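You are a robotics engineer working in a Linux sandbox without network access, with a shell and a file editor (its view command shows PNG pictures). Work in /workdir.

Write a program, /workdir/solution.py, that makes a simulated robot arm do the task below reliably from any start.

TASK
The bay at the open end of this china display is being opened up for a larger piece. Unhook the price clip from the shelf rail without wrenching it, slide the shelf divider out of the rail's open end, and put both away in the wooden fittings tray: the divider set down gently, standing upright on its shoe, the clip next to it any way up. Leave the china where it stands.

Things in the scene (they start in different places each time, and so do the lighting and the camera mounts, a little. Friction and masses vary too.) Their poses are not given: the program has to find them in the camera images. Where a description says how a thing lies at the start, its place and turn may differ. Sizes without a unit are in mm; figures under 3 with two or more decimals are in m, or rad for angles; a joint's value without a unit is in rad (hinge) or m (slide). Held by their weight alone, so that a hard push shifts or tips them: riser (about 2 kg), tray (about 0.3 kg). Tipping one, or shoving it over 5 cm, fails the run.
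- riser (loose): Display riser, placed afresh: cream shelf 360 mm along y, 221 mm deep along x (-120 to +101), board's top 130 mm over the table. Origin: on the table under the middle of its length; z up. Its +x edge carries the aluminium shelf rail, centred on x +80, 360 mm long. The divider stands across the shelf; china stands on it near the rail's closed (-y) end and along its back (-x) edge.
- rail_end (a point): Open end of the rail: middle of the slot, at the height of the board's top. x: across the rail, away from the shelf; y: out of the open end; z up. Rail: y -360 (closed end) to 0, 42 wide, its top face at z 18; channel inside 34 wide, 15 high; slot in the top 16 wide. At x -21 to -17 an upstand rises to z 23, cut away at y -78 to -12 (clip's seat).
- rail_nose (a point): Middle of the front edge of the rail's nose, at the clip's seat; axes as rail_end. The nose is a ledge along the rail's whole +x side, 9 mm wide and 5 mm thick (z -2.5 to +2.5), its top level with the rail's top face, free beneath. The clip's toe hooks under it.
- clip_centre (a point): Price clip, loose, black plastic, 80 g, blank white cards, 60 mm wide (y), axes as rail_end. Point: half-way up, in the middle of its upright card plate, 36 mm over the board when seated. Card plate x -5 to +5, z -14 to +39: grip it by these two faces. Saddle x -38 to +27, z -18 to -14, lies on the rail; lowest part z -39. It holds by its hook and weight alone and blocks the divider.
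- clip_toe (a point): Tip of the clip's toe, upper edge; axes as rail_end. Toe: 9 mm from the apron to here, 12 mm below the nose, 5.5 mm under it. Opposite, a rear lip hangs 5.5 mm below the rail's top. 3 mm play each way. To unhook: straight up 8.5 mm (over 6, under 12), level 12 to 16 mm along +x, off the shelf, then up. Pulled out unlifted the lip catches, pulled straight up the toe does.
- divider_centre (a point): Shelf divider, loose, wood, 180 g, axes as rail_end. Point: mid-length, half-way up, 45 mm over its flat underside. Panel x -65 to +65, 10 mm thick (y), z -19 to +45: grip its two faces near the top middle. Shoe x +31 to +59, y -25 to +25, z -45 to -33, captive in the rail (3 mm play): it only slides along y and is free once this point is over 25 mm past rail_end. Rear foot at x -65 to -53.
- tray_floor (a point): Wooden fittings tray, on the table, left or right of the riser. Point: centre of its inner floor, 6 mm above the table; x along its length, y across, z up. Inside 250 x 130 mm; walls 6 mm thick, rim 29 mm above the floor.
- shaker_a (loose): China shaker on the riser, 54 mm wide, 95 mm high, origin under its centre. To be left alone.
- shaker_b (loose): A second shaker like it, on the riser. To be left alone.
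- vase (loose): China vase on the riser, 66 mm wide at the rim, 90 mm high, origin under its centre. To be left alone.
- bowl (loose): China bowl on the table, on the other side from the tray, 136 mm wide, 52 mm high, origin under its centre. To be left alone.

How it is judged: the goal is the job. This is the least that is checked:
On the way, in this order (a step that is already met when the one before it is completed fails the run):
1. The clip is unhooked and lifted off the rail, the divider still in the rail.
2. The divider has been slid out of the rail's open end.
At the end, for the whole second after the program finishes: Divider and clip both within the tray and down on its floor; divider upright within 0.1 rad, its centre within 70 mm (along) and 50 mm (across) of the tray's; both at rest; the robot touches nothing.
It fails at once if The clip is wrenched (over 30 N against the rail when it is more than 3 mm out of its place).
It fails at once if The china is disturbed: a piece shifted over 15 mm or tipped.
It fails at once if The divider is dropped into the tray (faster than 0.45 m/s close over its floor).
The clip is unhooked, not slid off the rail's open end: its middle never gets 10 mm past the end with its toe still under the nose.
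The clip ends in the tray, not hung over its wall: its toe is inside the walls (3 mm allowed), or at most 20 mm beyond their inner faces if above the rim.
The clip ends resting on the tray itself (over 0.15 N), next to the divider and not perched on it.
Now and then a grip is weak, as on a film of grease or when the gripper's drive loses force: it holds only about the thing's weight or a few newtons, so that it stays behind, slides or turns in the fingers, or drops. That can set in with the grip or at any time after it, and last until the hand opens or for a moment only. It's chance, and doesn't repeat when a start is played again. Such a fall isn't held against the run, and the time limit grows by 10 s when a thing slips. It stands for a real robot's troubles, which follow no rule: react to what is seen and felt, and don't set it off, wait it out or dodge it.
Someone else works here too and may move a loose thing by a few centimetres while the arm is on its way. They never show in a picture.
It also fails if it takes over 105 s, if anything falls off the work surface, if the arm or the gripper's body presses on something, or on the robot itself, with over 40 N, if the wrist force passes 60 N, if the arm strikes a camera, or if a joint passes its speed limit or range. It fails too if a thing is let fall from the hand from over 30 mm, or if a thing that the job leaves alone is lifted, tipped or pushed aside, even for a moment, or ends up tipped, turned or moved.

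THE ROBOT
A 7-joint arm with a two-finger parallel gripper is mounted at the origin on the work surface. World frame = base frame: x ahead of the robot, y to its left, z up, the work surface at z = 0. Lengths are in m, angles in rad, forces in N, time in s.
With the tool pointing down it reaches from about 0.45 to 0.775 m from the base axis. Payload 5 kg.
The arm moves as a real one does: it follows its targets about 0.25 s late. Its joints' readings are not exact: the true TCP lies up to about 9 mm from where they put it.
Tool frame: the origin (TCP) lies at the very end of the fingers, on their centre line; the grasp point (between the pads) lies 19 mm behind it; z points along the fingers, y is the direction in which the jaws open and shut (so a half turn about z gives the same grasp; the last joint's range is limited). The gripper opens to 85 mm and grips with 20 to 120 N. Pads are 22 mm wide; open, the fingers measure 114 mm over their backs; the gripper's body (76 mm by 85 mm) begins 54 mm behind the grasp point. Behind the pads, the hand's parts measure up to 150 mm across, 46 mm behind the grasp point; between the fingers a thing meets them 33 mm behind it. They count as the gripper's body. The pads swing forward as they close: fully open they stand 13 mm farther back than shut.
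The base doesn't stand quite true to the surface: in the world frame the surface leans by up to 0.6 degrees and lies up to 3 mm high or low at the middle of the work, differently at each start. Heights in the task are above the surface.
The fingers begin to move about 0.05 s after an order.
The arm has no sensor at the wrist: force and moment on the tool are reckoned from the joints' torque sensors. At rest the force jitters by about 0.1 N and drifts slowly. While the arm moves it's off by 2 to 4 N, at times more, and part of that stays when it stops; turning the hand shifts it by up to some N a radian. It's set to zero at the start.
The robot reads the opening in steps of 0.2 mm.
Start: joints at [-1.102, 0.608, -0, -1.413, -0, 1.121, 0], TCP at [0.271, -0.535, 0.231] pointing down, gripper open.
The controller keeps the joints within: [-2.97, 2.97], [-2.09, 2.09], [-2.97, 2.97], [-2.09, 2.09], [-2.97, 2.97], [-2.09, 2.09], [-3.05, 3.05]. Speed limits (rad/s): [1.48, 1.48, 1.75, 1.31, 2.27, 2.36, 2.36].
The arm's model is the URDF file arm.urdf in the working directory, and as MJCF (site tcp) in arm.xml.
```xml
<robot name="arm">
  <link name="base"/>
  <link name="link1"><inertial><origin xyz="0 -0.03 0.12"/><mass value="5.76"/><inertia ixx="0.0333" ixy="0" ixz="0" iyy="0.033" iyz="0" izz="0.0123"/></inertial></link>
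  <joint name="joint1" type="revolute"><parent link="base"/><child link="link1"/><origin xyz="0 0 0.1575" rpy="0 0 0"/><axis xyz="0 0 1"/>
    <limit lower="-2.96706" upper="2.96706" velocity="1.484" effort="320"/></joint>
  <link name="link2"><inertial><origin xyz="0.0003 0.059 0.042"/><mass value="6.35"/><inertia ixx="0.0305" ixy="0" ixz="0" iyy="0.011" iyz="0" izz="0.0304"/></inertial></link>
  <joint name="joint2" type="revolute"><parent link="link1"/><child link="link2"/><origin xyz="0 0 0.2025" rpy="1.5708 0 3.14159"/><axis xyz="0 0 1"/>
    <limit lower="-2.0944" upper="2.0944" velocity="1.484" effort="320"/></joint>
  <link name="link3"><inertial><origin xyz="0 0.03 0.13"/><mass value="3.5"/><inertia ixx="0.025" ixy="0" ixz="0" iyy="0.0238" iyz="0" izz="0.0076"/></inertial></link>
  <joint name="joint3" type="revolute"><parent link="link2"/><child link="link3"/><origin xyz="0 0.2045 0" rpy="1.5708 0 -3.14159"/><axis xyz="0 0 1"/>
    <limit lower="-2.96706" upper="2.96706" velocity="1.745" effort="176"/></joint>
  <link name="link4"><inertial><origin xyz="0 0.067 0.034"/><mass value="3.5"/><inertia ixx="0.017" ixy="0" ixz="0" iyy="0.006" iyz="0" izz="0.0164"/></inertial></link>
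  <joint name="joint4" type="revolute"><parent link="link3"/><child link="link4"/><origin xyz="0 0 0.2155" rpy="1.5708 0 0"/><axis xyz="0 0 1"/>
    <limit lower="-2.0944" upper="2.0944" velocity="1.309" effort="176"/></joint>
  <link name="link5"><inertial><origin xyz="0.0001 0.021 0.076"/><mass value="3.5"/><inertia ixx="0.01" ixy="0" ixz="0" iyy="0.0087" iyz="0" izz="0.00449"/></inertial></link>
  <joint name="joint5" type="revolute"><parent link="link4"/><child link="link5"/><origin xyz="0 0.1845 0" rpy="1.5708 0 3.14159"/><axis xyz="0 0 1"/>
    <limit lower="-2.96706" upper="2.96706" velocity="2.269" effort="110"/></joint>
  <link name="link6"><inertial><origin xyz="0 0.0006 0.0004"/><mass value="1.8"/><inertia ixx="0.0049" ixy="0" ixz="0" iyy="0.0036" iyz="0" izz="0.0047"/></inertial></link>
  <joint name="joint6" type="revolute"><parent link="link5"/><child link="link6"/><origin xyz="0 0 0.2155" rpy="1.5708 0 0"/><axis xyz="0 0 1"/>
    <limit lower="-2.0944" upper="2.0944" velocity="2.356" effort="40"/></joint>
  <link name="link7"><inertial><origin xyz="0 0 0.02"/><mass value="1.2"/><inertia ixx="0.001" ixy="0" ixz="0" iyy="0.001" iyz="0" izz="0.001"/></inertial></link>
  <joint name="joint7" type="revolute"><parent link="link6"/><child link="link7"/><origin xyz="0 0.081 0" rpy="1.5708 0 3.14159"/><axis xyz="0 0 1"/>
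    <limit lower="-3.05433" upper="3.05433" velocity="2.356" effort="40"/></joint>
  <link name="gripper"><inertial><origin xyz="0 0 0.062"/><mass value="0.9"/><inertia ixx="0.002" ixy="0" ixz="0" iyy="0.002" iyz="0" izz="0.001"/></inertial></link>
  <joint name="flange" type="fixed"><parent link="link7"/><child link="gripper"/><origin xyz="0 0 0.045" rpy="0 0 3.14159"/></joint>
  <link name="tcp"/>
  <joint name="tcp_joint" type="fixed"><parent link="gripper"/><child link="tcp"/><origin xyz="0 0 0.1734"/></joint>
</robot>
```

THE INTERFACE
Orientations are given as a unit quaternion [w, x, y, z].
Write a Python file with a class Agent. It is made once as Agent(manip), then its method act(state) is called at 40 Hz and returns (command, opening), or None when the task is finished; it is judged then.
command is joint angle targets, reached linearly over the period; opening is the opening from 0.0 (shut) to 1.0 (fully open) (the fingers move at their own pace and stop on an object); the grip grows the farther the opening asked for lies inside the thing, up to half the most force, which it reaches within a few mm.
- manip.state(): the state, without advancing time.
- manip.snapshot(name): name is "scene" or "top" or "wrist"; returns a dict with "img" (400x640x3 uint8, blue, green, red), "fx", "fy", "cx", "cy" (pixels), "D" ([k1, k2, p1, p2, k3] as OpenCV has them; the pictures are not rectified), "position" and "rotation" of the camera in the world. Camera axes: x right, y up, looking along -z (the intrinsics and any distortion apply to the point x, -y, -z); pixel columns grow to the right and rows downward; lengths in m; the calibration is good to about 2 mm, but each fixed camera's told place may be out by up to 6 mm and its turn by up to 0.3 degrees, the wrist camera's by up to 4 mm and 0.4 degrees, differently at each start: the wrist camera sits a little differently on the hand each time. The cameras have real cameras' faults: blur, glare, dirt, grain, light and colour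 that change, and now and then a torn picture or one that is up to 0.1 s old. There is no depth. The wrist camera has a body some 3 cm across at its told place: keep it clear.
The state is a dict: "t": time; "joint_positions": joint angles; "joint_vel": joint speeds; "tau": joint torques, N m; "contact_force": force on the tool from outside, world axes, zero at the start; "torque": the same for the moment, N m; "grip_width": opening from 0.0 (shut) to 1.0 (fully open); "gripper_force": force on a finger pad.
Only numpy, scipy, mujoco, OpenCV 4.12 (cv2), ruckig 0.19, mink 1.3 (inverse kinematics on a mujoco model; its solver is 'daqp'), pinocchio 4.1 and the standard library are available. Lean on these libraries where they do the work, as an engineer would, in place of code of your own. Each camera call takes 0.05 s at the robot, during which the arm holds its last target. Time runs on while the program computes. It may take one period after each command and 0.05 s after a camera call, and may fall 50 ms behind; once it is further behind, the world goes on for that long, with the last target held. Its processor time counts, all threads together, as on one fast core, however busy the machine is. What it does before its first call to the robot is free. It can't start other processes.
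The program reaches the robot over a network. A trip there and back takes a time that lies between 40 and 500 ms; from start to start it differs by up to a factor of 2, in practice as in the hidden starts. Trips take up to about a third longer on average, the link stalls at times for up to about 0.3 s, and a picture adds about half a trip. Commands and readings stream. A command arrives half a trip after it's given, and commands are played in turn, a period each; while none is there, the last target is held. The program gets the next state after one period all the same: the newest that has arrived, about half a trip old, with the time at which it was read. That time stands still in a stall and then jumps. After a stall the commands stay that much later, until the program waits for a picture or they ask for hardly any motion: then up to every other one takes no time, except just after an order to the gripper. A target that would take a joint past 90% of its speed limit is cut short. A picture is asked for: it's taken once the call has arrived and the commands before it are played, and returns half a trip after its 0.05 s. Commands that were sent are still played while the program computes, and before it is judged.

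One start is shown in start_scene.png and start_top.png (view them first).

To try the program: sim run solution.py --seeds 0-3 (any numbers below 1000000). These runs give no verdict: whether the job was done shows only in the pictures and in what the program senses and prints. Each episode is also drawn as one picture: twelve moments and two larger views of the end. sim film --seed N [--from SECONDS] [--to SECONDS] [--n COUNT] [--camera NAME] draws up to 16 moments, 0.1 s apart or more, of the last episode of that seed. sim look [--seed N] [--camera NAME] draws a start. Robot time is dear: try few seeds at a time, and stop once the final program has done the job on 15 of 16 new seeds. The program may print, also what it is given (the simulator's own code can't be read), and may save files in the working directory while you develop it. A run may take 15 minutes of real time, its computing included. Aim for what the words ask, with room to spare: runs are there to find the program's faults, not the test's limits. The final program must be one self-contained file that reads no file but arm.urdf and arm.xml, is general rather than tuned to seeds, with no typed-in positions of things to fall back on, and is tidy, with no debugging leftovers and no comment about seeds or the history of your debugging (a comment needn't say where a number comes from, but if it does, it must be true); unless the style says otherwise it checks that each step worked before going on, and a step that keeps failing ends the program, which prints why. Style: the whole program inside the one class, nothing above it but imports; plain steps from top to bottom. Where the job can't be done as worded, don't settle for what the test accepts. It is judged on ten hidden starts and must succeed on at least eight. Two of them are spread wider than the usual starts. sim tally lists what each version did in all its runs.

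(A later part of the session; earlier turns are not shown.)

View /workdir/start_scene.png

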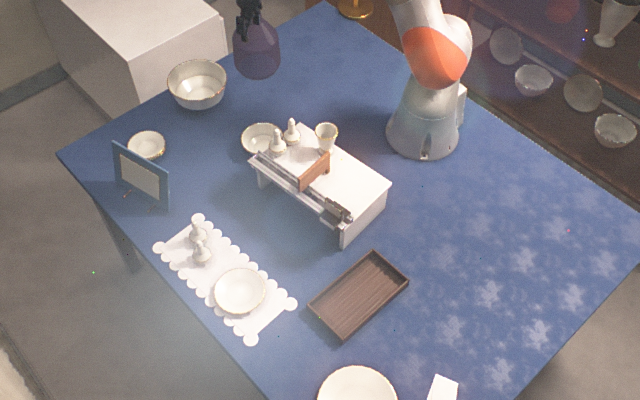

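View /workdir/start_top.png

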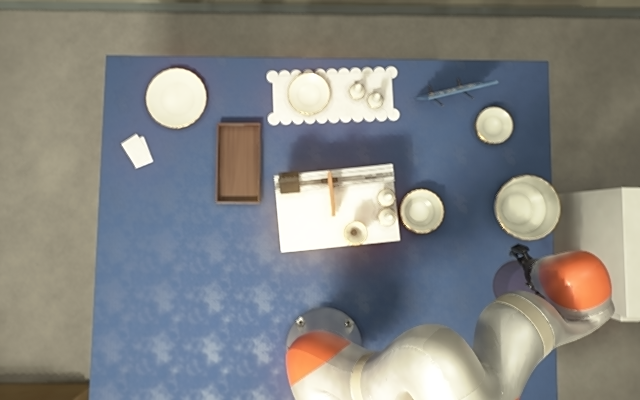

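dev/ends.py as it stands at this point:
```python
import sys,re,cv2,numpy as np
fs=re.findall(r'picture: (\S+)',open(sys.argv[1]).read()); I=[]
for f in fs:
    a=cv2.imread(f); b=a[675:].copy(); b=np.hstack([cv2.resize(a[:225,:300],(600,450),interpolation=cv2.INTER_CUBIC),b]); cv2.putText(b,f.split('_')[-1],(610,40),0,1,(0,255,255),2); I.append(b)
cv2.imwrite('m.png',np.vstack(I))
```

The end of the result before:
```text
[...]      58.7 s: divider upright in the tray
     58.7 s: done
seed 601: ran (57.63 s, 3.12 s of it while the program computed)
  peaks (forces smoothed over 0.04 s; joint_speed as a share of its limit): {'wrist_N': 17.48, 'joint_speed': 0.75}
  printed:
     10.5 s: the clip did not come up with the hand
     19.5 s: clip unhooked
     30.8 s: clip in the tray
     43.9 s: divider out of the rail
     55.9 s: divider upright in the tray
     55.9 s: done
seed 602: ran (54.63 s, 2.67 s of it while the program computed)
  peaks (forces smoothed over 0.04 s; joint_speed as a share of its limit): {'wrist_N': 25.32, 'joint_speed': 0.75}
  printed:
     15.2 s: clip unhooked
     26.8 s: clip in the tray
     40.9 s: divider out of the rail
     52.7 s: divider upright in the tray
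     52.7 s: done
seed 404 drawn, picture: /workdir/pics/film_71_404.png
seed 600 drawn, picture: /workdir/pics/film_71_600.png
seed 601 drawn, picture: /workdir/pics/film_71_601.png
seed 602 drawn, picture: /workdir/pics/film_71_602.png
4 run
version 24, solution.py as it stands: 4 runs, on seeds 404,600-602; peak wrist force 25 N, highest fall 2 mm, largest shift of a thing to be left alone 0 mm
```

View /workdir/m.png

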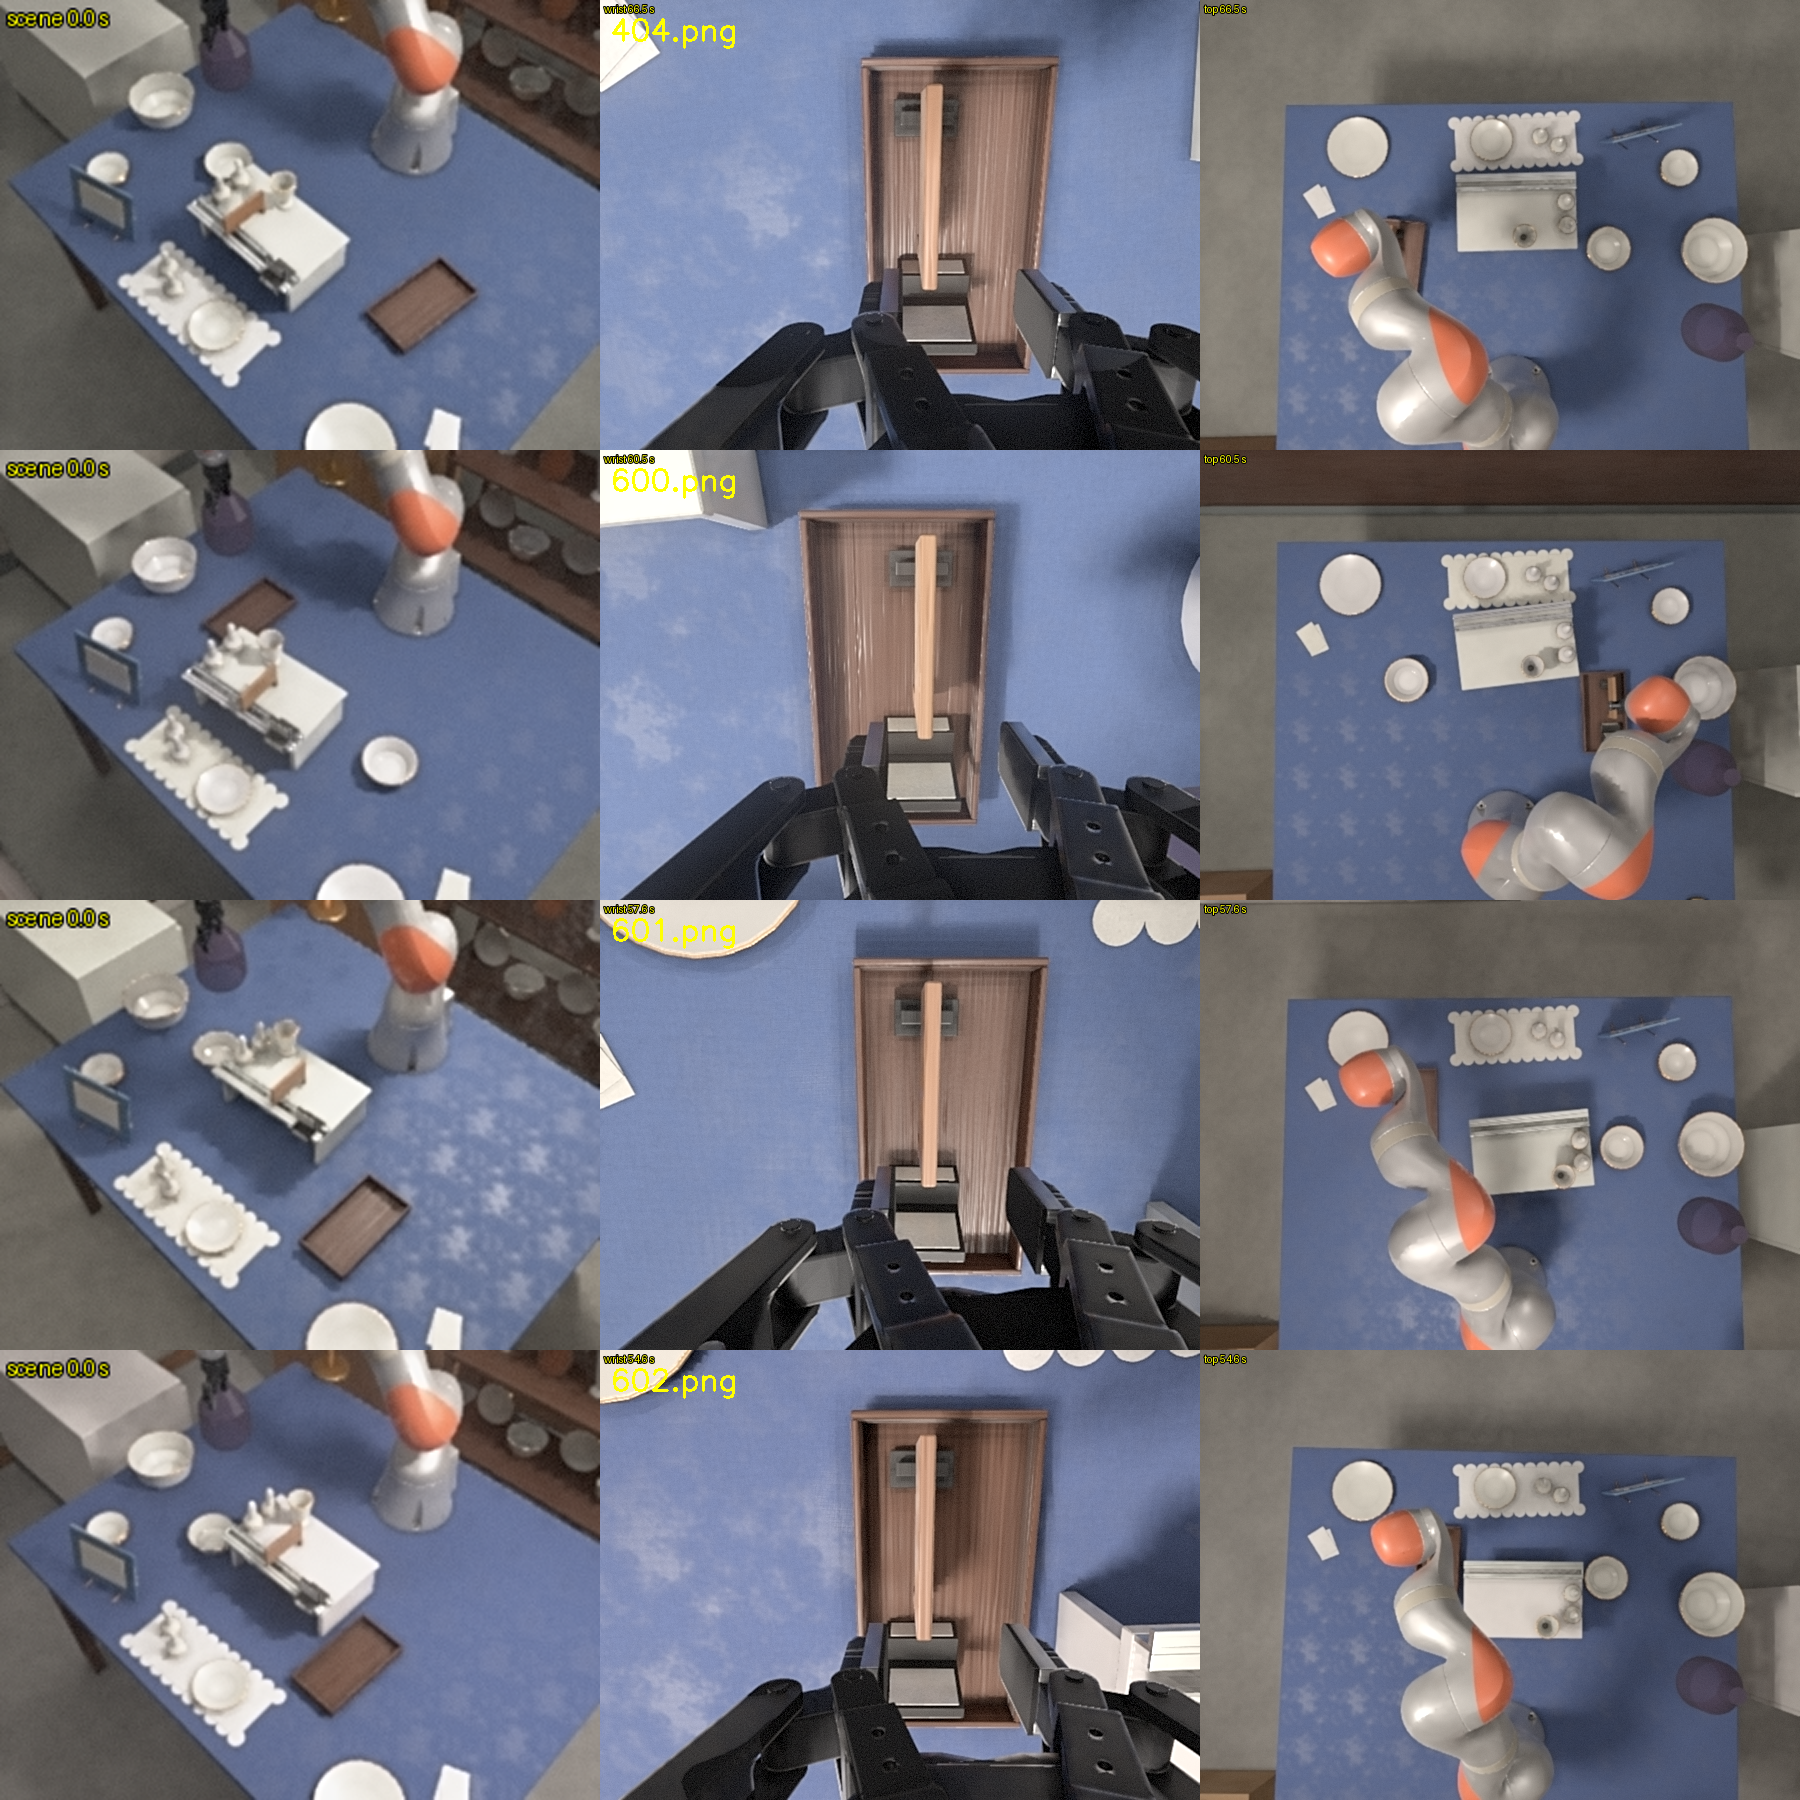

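```bash
cd /workdir; sim run solution.py --seeds 603-606 | tee o.txt; python3 dev/ends.py o.txt; sim tally | tail -1
```

View /workdir/m.png

```text
seed 603: ran (54.72 s, 3.29 s of it while the program computed)
  peaks (forces smoothed over 0.04 s; joint_speed as a share of its limit): {'wrist_N': 19.93, 'joint_speed': 0.75}
  printed:
     14.8 s: clip unhooked
     26.7 s: clip in the tray
     41.3 s: divider out of the rail
     53.0 s: divider upright in the tray
     53.0 s: done
seed 604: ran (58.19 s, 2.99 s of it while the program computed)
  peaks (forces smoothed over 0.04 s; joint_speed as a share of its limit): {'wrist_N': 18.57, 'joint_speed': 0.59}; upsets: ['tray was moved 19 mm at 19.3 s']
  printed:
     15.4 s: clip unhooked
     28.9 s: clip in the tray
     42.3 s: divider out of the rail
     56.4 s: divider upright in the tray
     56.4 s: done
seed 605: ran (65.53 s, 3.52 s of it while the program computed)
  peaks (forces smoothed over 0.04 s; joint_speed as a share of its limit): {'wrist_N': 19.03, 'joint_speed': 0.55}
  printed:
     14.8 s: clip unhooked
     29.2 s: clip in the tray
     41.5 s: the divider did not come up with the hand
     49.1 s: divider out of the rail
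     63.8 s: divider upright in the tray
     63.8 s: done
seed 606: ran (67.44 s, 3.77 s of it while the program computed)
  peaks (forces smoothed over 0.04 s; joint_speed as a share of its limit): {'wrist_N': 25.18, 'joint_speed': 0.57}; upsets: ['tray was moved 31 mm at 25.3 s']
  printed:
     11.6 s: the clip did not come up with the hand
     21.2 s: clip unhooked
     37.6 s: clip in the tray
     51.3 s: divider out of the rail
     65.5 s: divider upright in the tray
     65.5 s: done
seed 603 drawn, picture: /workdir/pics/film_75_603.png
seed 604 drawn, picture: /workdir/pics/film_75_604.png
seed 605 drawn, picture: /workdir/pics/film_75_605.png
seed 606 drawn, picture: /workdir/pics/film_75_606.png
4 run
version 24, solution.py as it stands: 8 runs, on seeds 404,600-606; peak wrist force 25 N, highest fall 2 mm, largest shift of a thing to be left alone 0 mm
```

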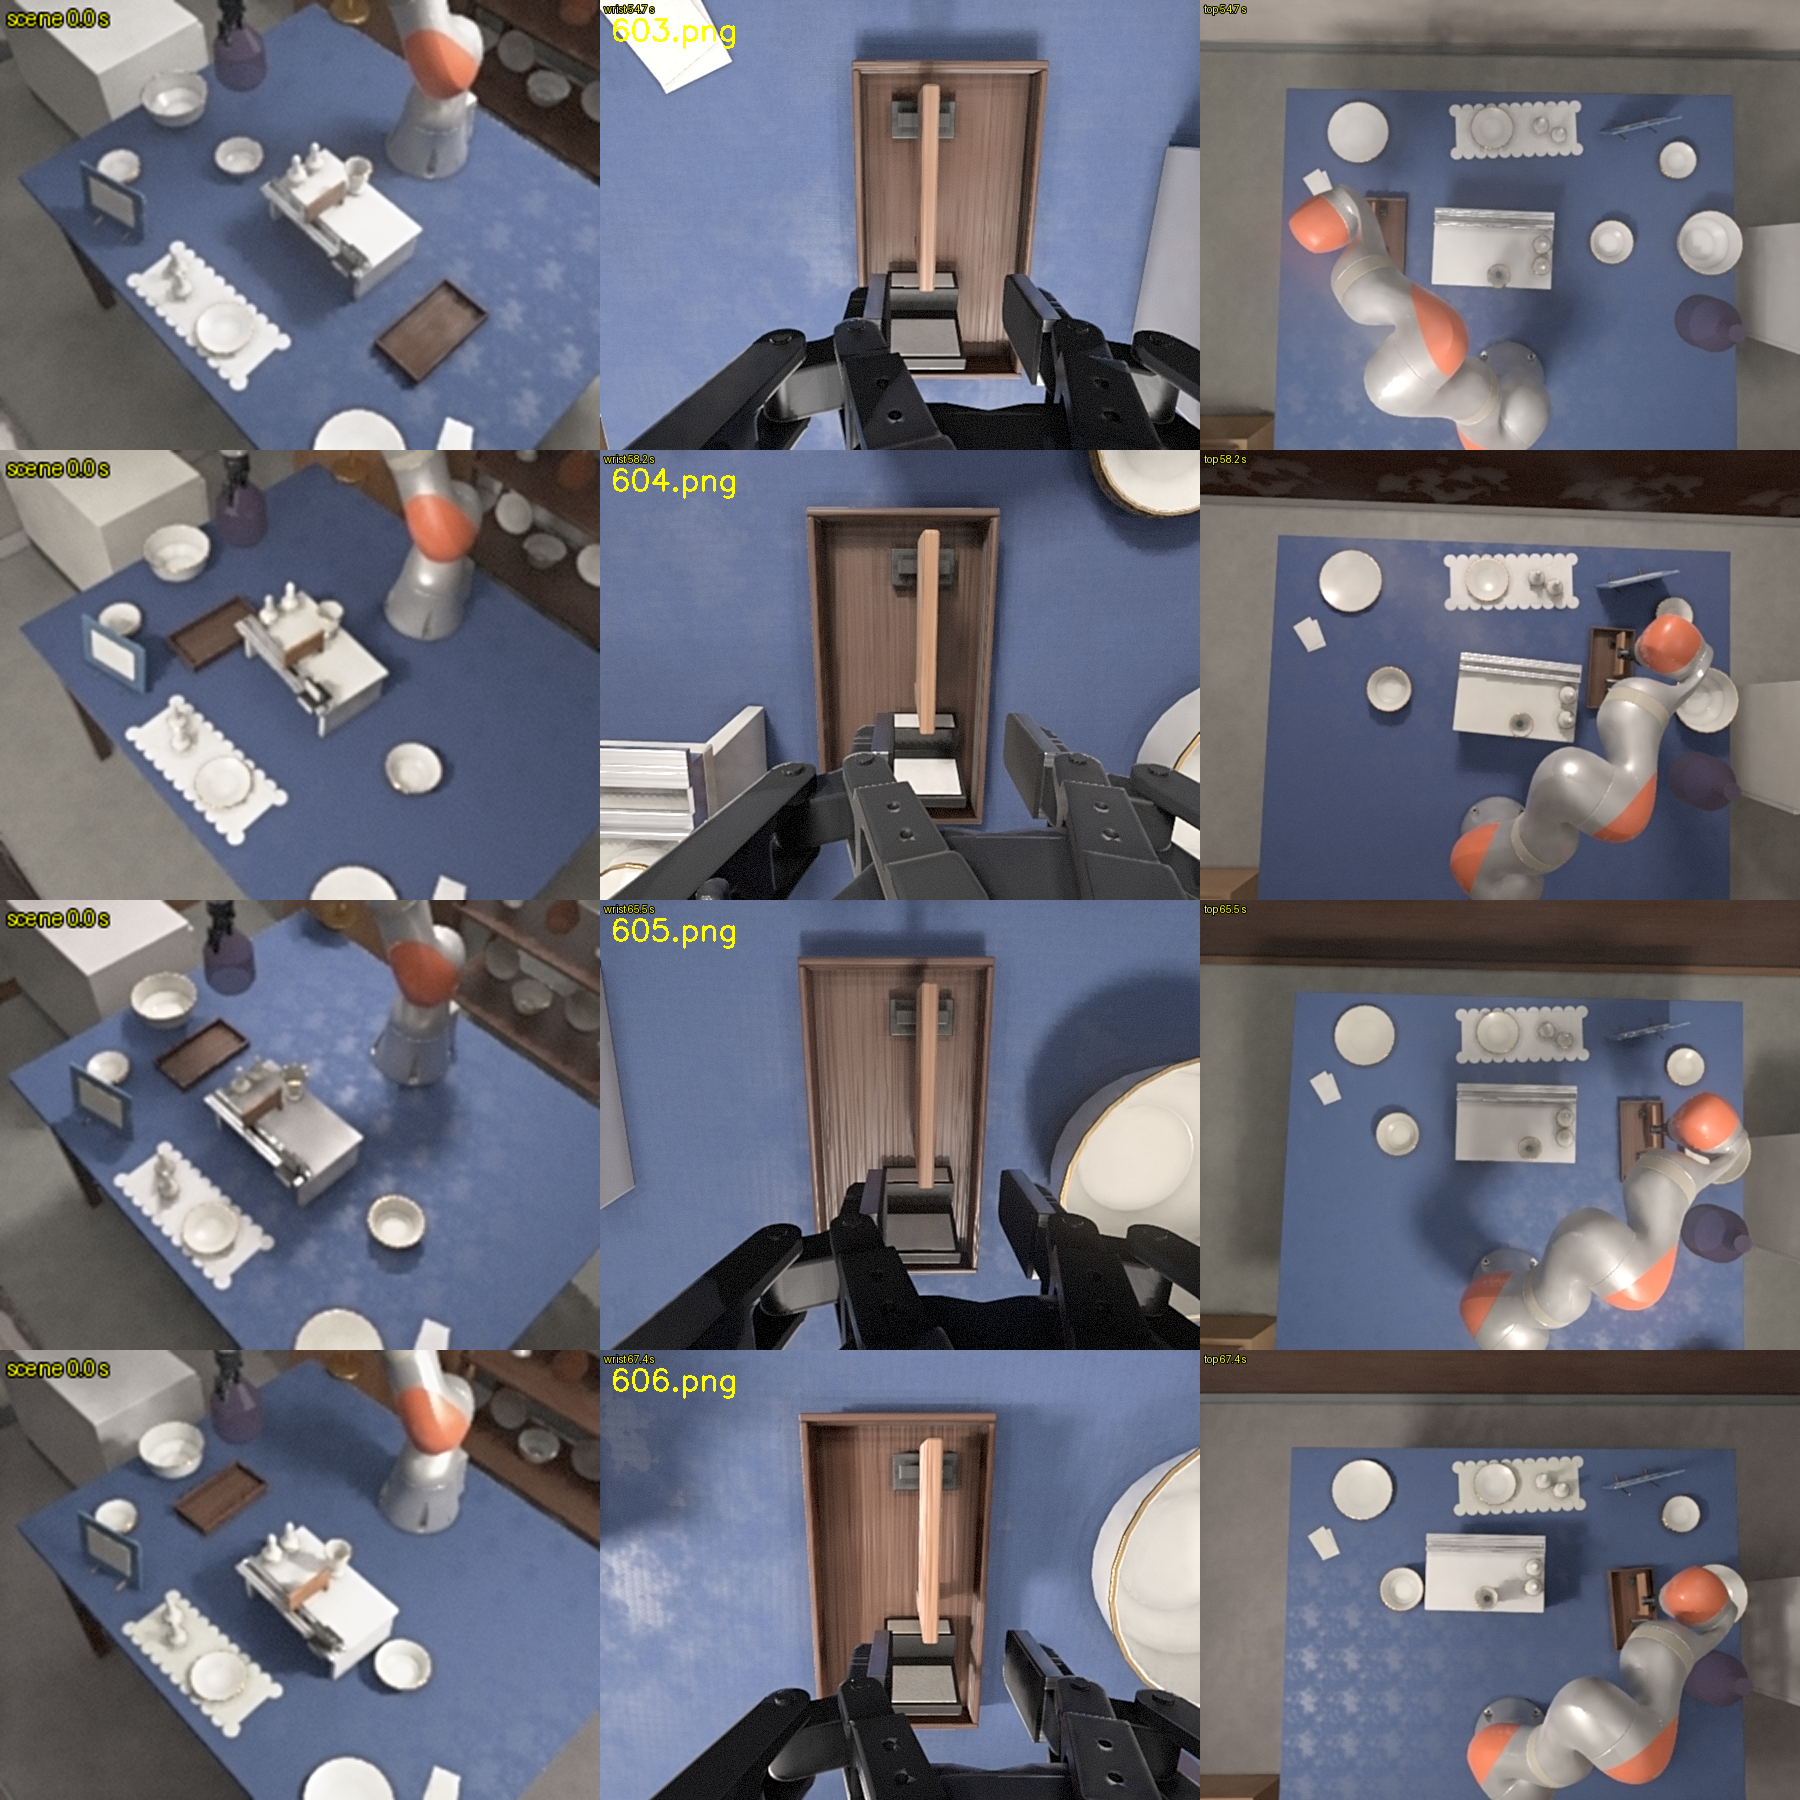

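```bash
cd /workdir; sim run solution.py --seeds 607-610 | tee o.txt; python3 dev/ends.py o.txt; sim tally | tail -1
```

View /workdir/m.png

```text
seed 607: ran (57.19 s, 2.67 s of it while the program computed)
  peaks (forces smoothed over 0.04 s; joint_speed as a share of its limit): {'wrist_N': 18.18, 'joint_speed': 0.63}; upsets: ['tray was moved 21 mm at 18.5 s']
  printed:
     14.5 s: clip unhooked
     28.0 s: clip in the tray
     41.5 s: divider out of the rail
     55.6 s: divider upright in the tray
     55.6 s: done
seed 608: ran (54.96 s, 2.94 s of it while the program computed)
  peaks (forces smoothed over 0.04 s; joint_speed as a share of its limit): {'wrist_N': 21.31, 'joint_speed': 0.75}; upsets: ['tray was moved 16 mm at 8.4 s']
  printed:
     16.3 s: clip unhooked
     27.8 s: clip in the tray
     41.4 s: divider out of the rail
     53.3 s: divider upright in the tray
     53.3 s: done
seed 609: ran (55.57 s, 2.66 s of it while the program computed)
  peaks (forces smoothed over 0.04 s; joint_speed as a share of its limit): {'wrist_N': 23.8, 'joint_speed': 0.74}; upsets: ['tray was moved 28 mm at 16.7 s']
  printed:
     14.9 s: clip unhooked
     28.7 s: clip in the tray
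     41.9 s: divider out of the rail
     53.8 s: divider upright in the tray
     53.8 s: done
seed 610: ran (55.86 s, 2.59 s of it while the program computed)
  peaks (forces smoothed over 0.04 s; joint_speed as a share of its limit): {'wrist_N': 24.03, 'joint_speed': 0.75}
  printed:
     14.9 s: clip unhooked
     27.0 s: clip in the tray
     41.7 s: divider out of the rail
     54.1 s: divider upright in the tray
     54.1 s: done
seed 607 drawn, picture: /workdir/pics/film_79_607.png
seed 608 drawn, picture: /workdir/pics/film_79_608.png
seed 609 drawn, picture: /workdir/pics/film_79_609.png
seed 610 drawn, picture: /workdir/pics/film_79_610.png
4 run
version 24, solution.py as it stands: 12 runs, on seeds 404,600-610; peak wrist force 25 N, highest fall 2 mm, largest shift of a thing to be left alone 0 mm
```

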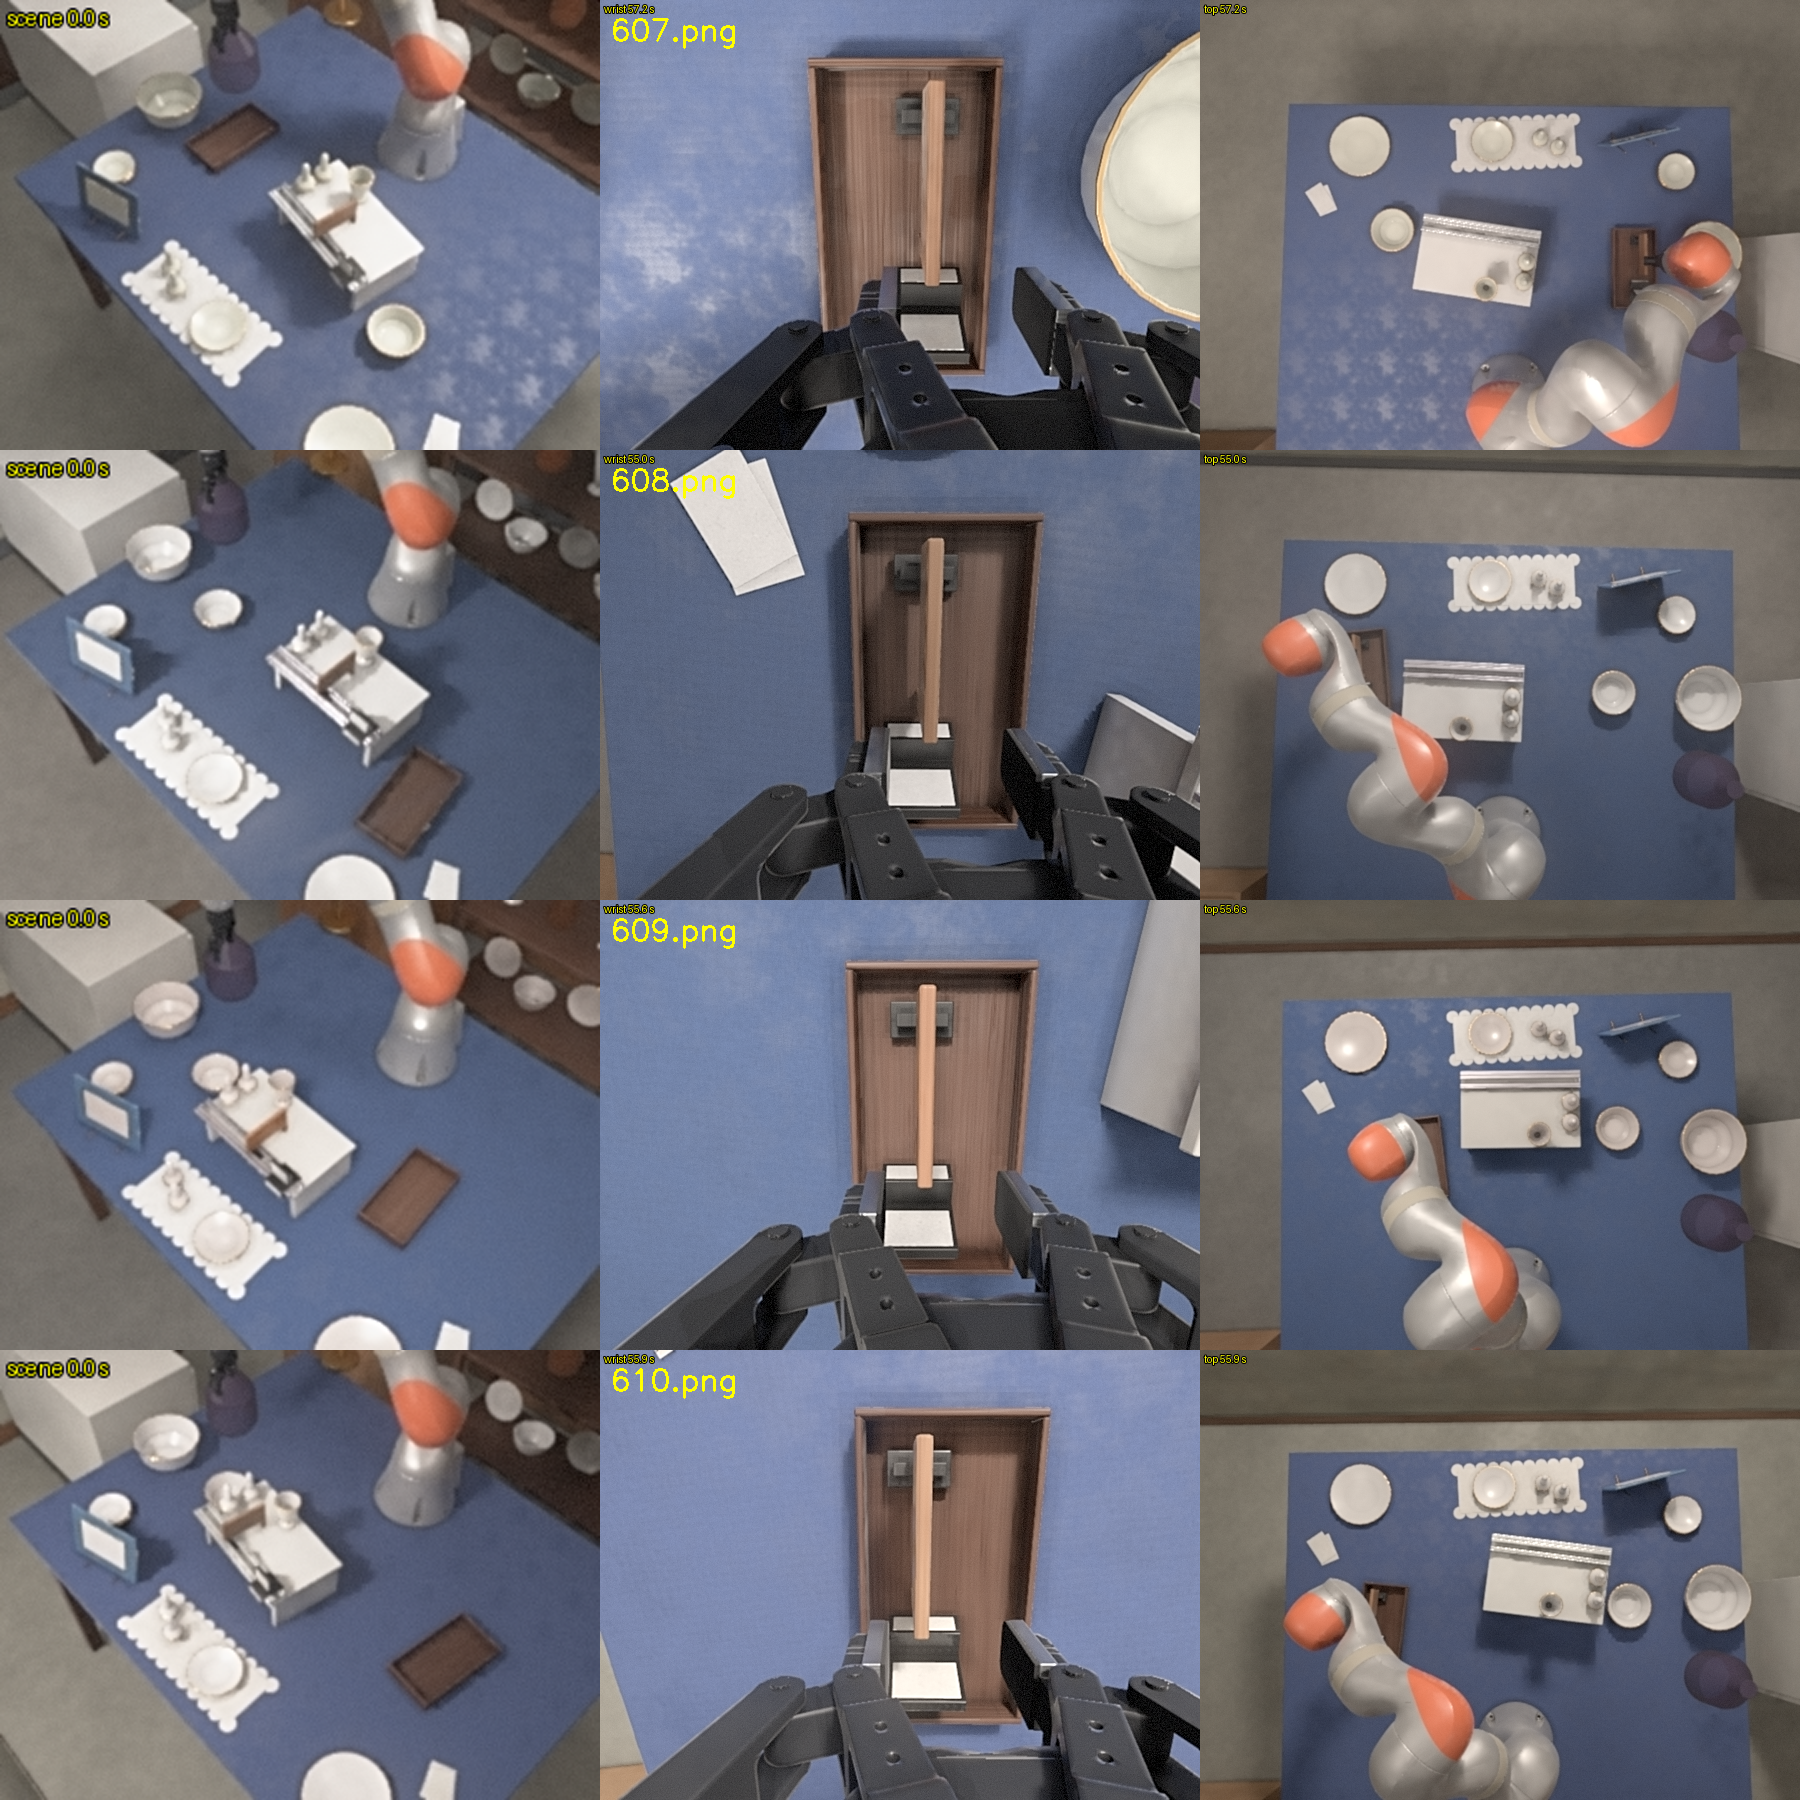

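```bash
cd /workdir; sim run solution.py --seeds 611-615 | tee o.txt; python3 dev/ends.py o.txt; sim tally | tail -12
```

View /workdir/m.png

```text
seed 611: ran (54.44 s, 2.57 s of it while the program computed)
  peaks (forces smoothed over 0.04 s; joint_speed as a share of its limit): {'wrist_N': 25.89, 'joint_speed': 0.74}
  printed:
     14.6 s: clip unhooked
     26.0 s: clip in the tray
     39.6 s: divider out of the rail
     42.1 s: it has slipped in the fingers
     52.8 s: divider upright in the tray
     52.8 s: done
seed 612: ran (62.88 s, 3.11 s of it while the program computed)
  peaks (forces smoothed over 0.04 s; joint_speed as a share of its limit): {'wrist_N': 17.99, 'joint_speed': 0.75}
  printed:
     10.2 s: the clip did not come up with the hand
     15.4 s: the clip did not come up with the hand
     24.4 s: clip unhooked
     35.4 s: clip in the tray
     49.6 s: divider out of the rail
     61.2 s: divider upright in the tray
     61.2 s: done
seed 613: ran (58.79 s, 2.82 s of it while the program computed)
  peaks (forces smoothed over 0.04 s; joint_speed as a share of its limit): {'wrist_N': 19.14, 'joint_speed': 0.68}
  printed:
     15.0 s: clip unhooked
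     28.4 s: clip in the tray
     42.9 s: divider out of the rail
     57.0 s: divider upright in the tray
     57.0 s: done
seed 614: ran (59.81 s, 3.82 s of it while the program computed)
  peaks (forces smoothed over 0.04 s; joint_speed as a share of its limit): {'wrist_N': 21.91, 'joint_speed': 0.74}
  printed:
     15.1 s: clip unhooked
     30.1 s: clip in the tray
     36.8 s: the divider is not in the rail, so it cannot be slid out; taking it from the shelf
     58.1 s: divider upright in the tray
     58.1 s: done
seed 615: ran (54.7 s, 2.83 s of it while the program computed)
  peaks (forces smoothed over 0.04 s; joint_speed as a share of its limit): {'wrist_N': 21.93, 'joint_speed': 0.75}; upsets: ['tray was moved 25 mm at 16.4 s']
  printed:
     15.0 s: clip unhooked
     27.1 s: clip in the tray
     41.0 s: divider out of the rail
     53.0 s: divider upright in the tray
     53.0 s: done
seed 611 drawn, picture: /workdir/pics/film_84_611.png
seed 612 drawn, picture: /workdir/pics/film_84_612.png
seed 613 drawn, picture: /workdir/pics/film_84_613.png
seed 614 drawn, picture: /workdir/pics/film_84_614.png
seed 615 drawn, picture: /workdir/pics/film_84_615.png
5 run
version 13, dev/run.py: 1 runs, on seeds 103; peak wrist force 19 N, highest fall 0 mm, largest shift of a thing to be left alone 0 mm
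version 14, dev/run.py: 3 runs, on seeds 103,528,534; peak wrist force 20 N, highest fall 0 mm, largest shift of a thing to be left alone 0 mm
version 15, dev/run.py: 2 runs, on seeds 103,534; peak wrist force 20 N, highest fall 2 mm, largest shift of a thing to be left alone 0 mm
version 16, dev/run.py: 3 runs, on seeds 9,202,529; peak wrist force 19 N, highest fall 2 mm, largest shift of a thing to be left alone 0 mm
version 17, solution.py: 4 runs, on seeds 200-203; peak wrist force 29 N, highest fall 0 mm, largest shift of a thing to be left alone 0 mm
version 18, dev/run.py: 2 runs, on seeds 202-203; peak wrist force 30 N, highest fall 0 mm, largest shift of a thing to be left alone 0 mm
version 19, dev/run.py: 2 runs, on seeds 202,508; peak wrist force 21 N, highest fall 2 mm, largest shift of a thing to be left alone 0 mm
version 20, dev/run.py: 3 runs, on seeds 307,508,559; peak wrist force 21 N, highest fall 1 mm, largest shift of a thing to be left alone 0 mm
version 21, solution.py: 8 runs, on seeds 300-307; peak wrist force 30 N, highest fall 1 mm, largest shift of a thing to be left alone 0 mm
version 22, dev/run.py: 2 runs, on seeds 307,404; peak wrist force 65 N, highest fall 0 mm, largest shift of a thing to be left alone 0 mm
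version 23, solution.py: 8 runs, on seeds 400-407; peak wrist force 26 N, highest fall 4 mm, largest shift of a thing to be left alone 0 mm
version 24, solution.py as it stands: 17 runs, on seeds 404,600-615; peak wrist force 26 N, highest fall 2 mm, largest shift of a thing to be left alone 0 mm
```

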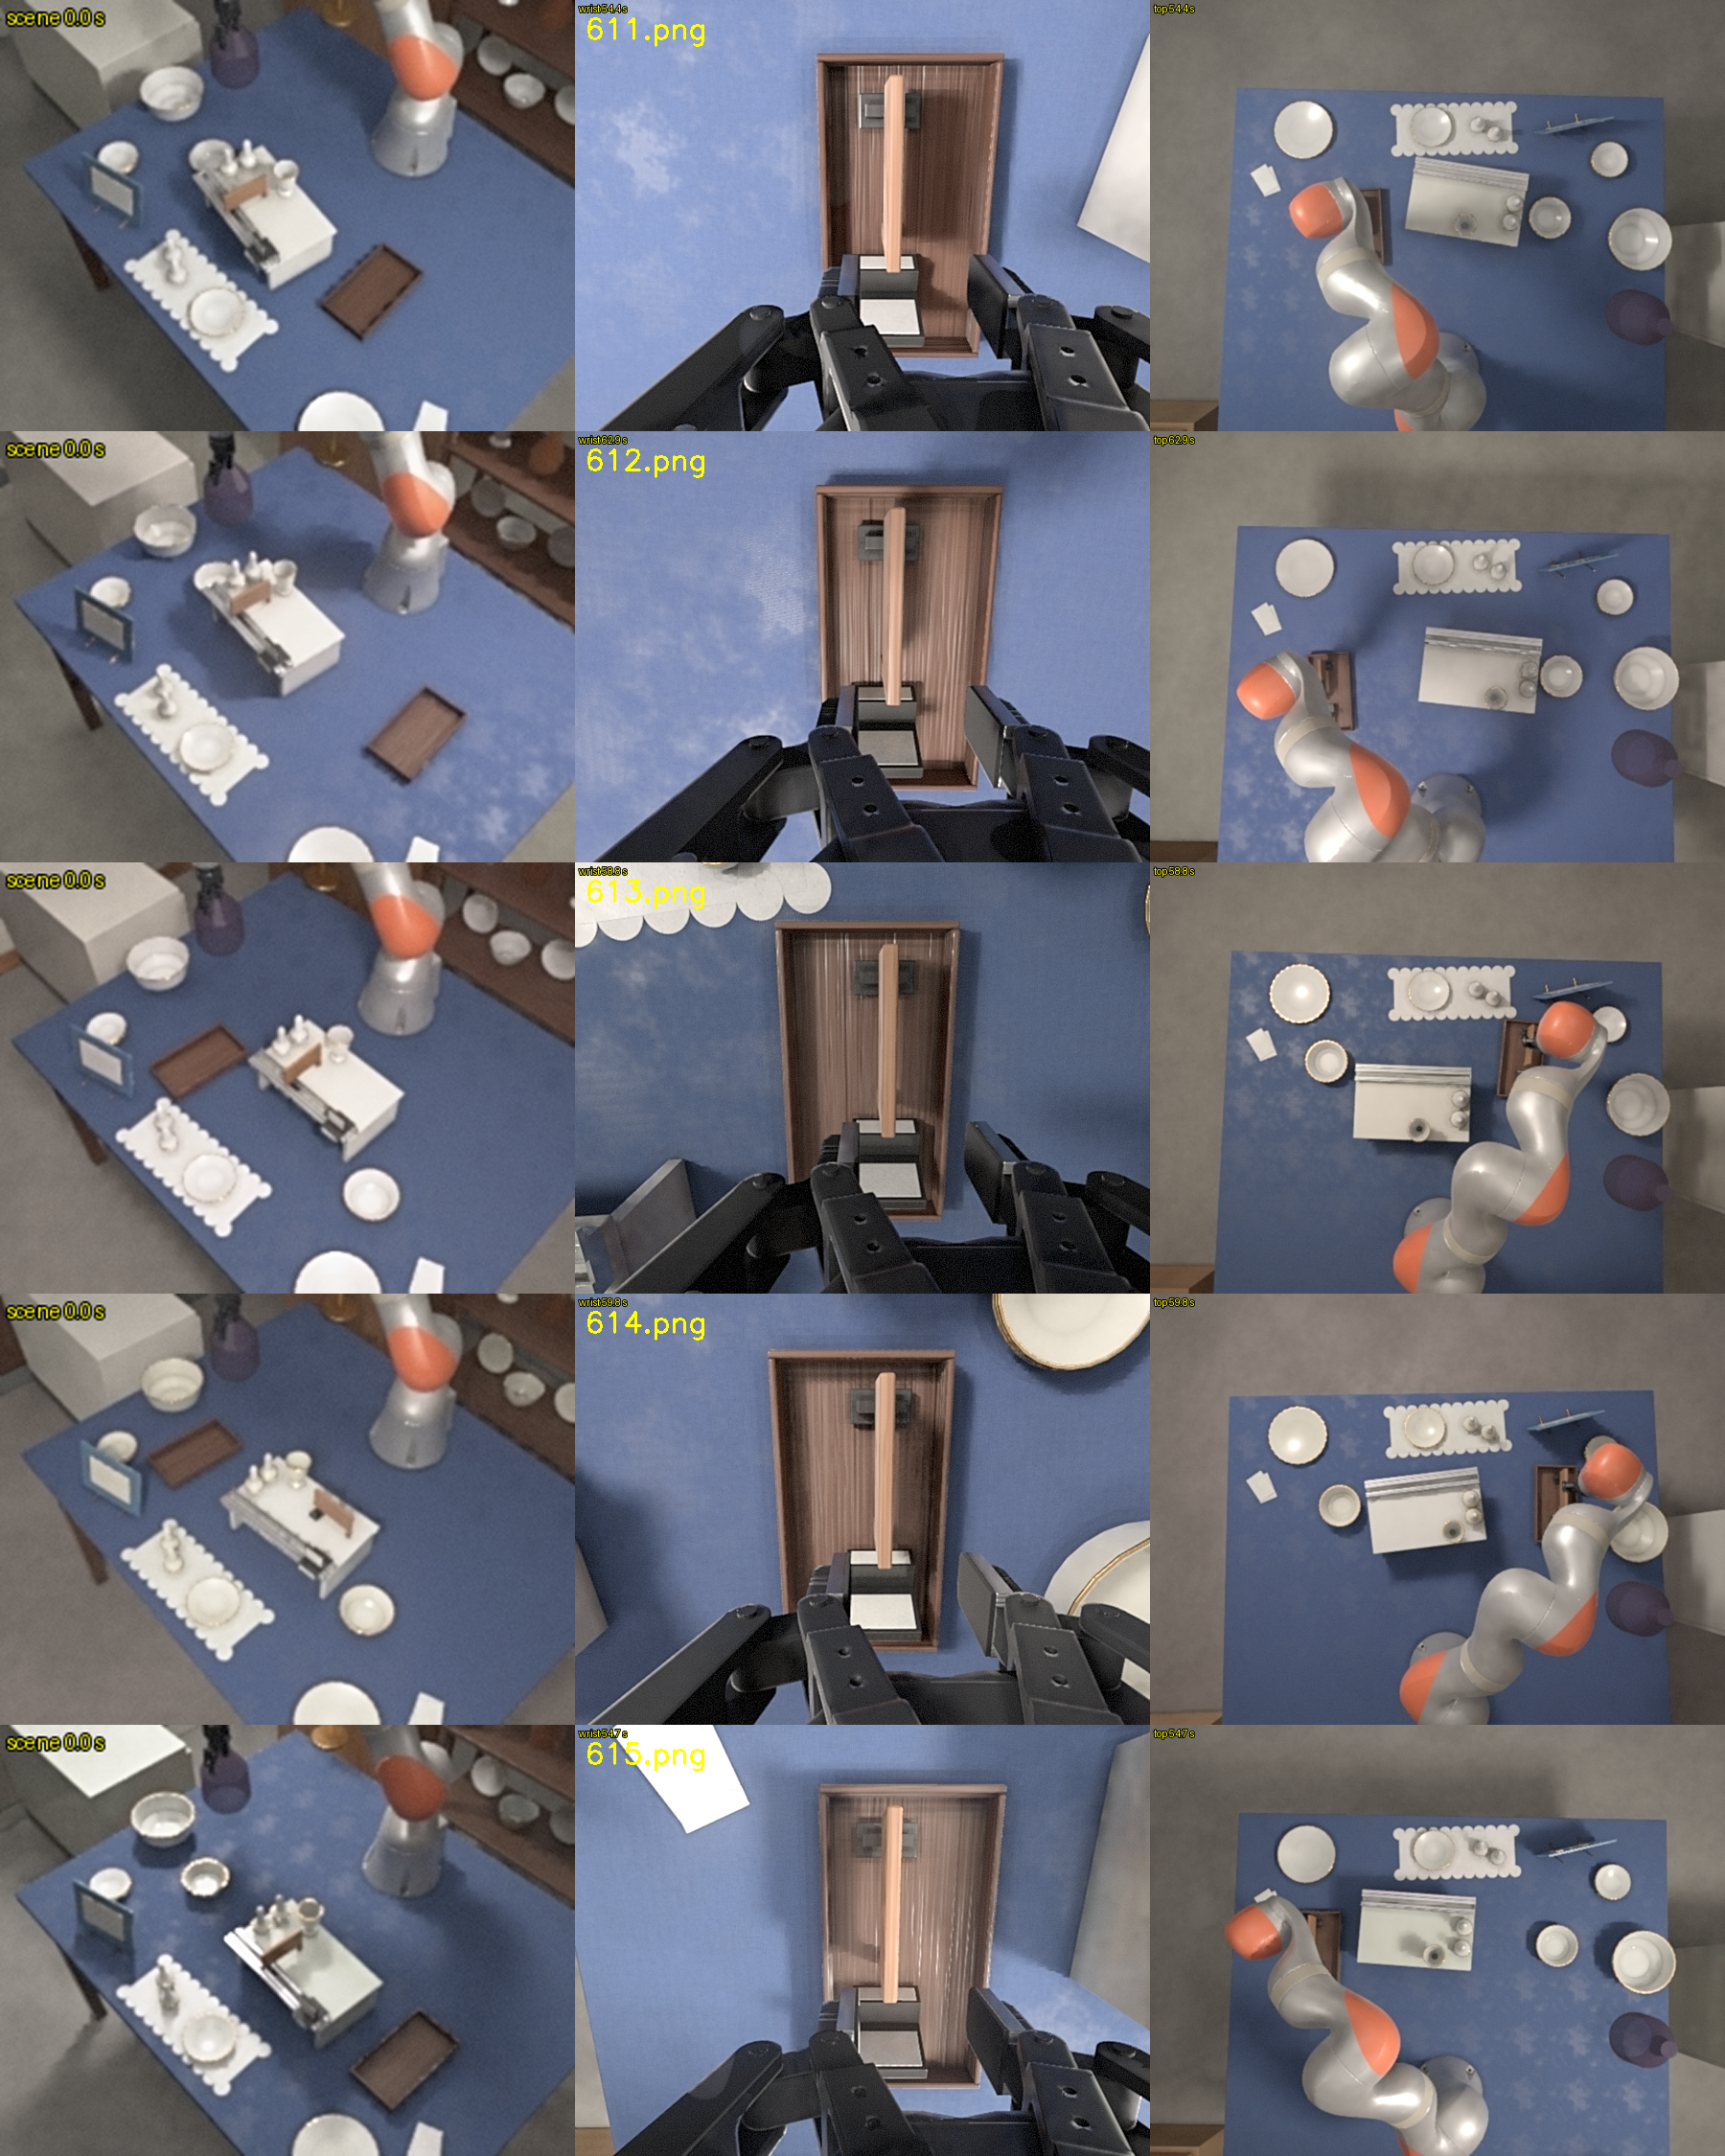

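```bash
cd /workdir; python3 - <<'E'
import ast,re
src=open('solution.py').read(); t=ast.parse(src)
print([type(n).__name__ for n in t.body], len(src.splitlines()), max(map(len,src.splitlines())))
c=t.body[-1]
names=[n.name for n in c.body if isinstance(n,ast.FunctionDef)]
print('unused:',[n for n in names if len(re.findall(r'\b'+n+r'\b',src))<2])
consts=re.findall(r'self\.([A-Z_]{3,})',src); print('undefined:',{k for k in consts if not re.search(r'^    [A-Z_, ]*'+k,src,re.M)})
print('calls to missing methods:',{m for m in re.findall(r'self\.([a-z_]+)\(',src) if m not in names})
E
grep -n -i "seed\|debug\|pickle\|open(\|print(" solution.py; sim tally | tail -1
```

```text
['Import', 'Import', 'Import', 'Import', 'Import', 'ImportFrom', 'ImportFrom', 'ImportFrom', 'ClassDef'] 990 119
unused: ['__init__', 'act']
undefined: set()
calls to missing methods: set()
74:        print(f"{self.state['t']:5.1f} s: {text}")
version 24, solution.py as it stands: 17 runs, on seeds 404,600-615; peak wrist force 26 N, highest fall 2 mm, largest shift of a thing to be left alone 0 mm
```

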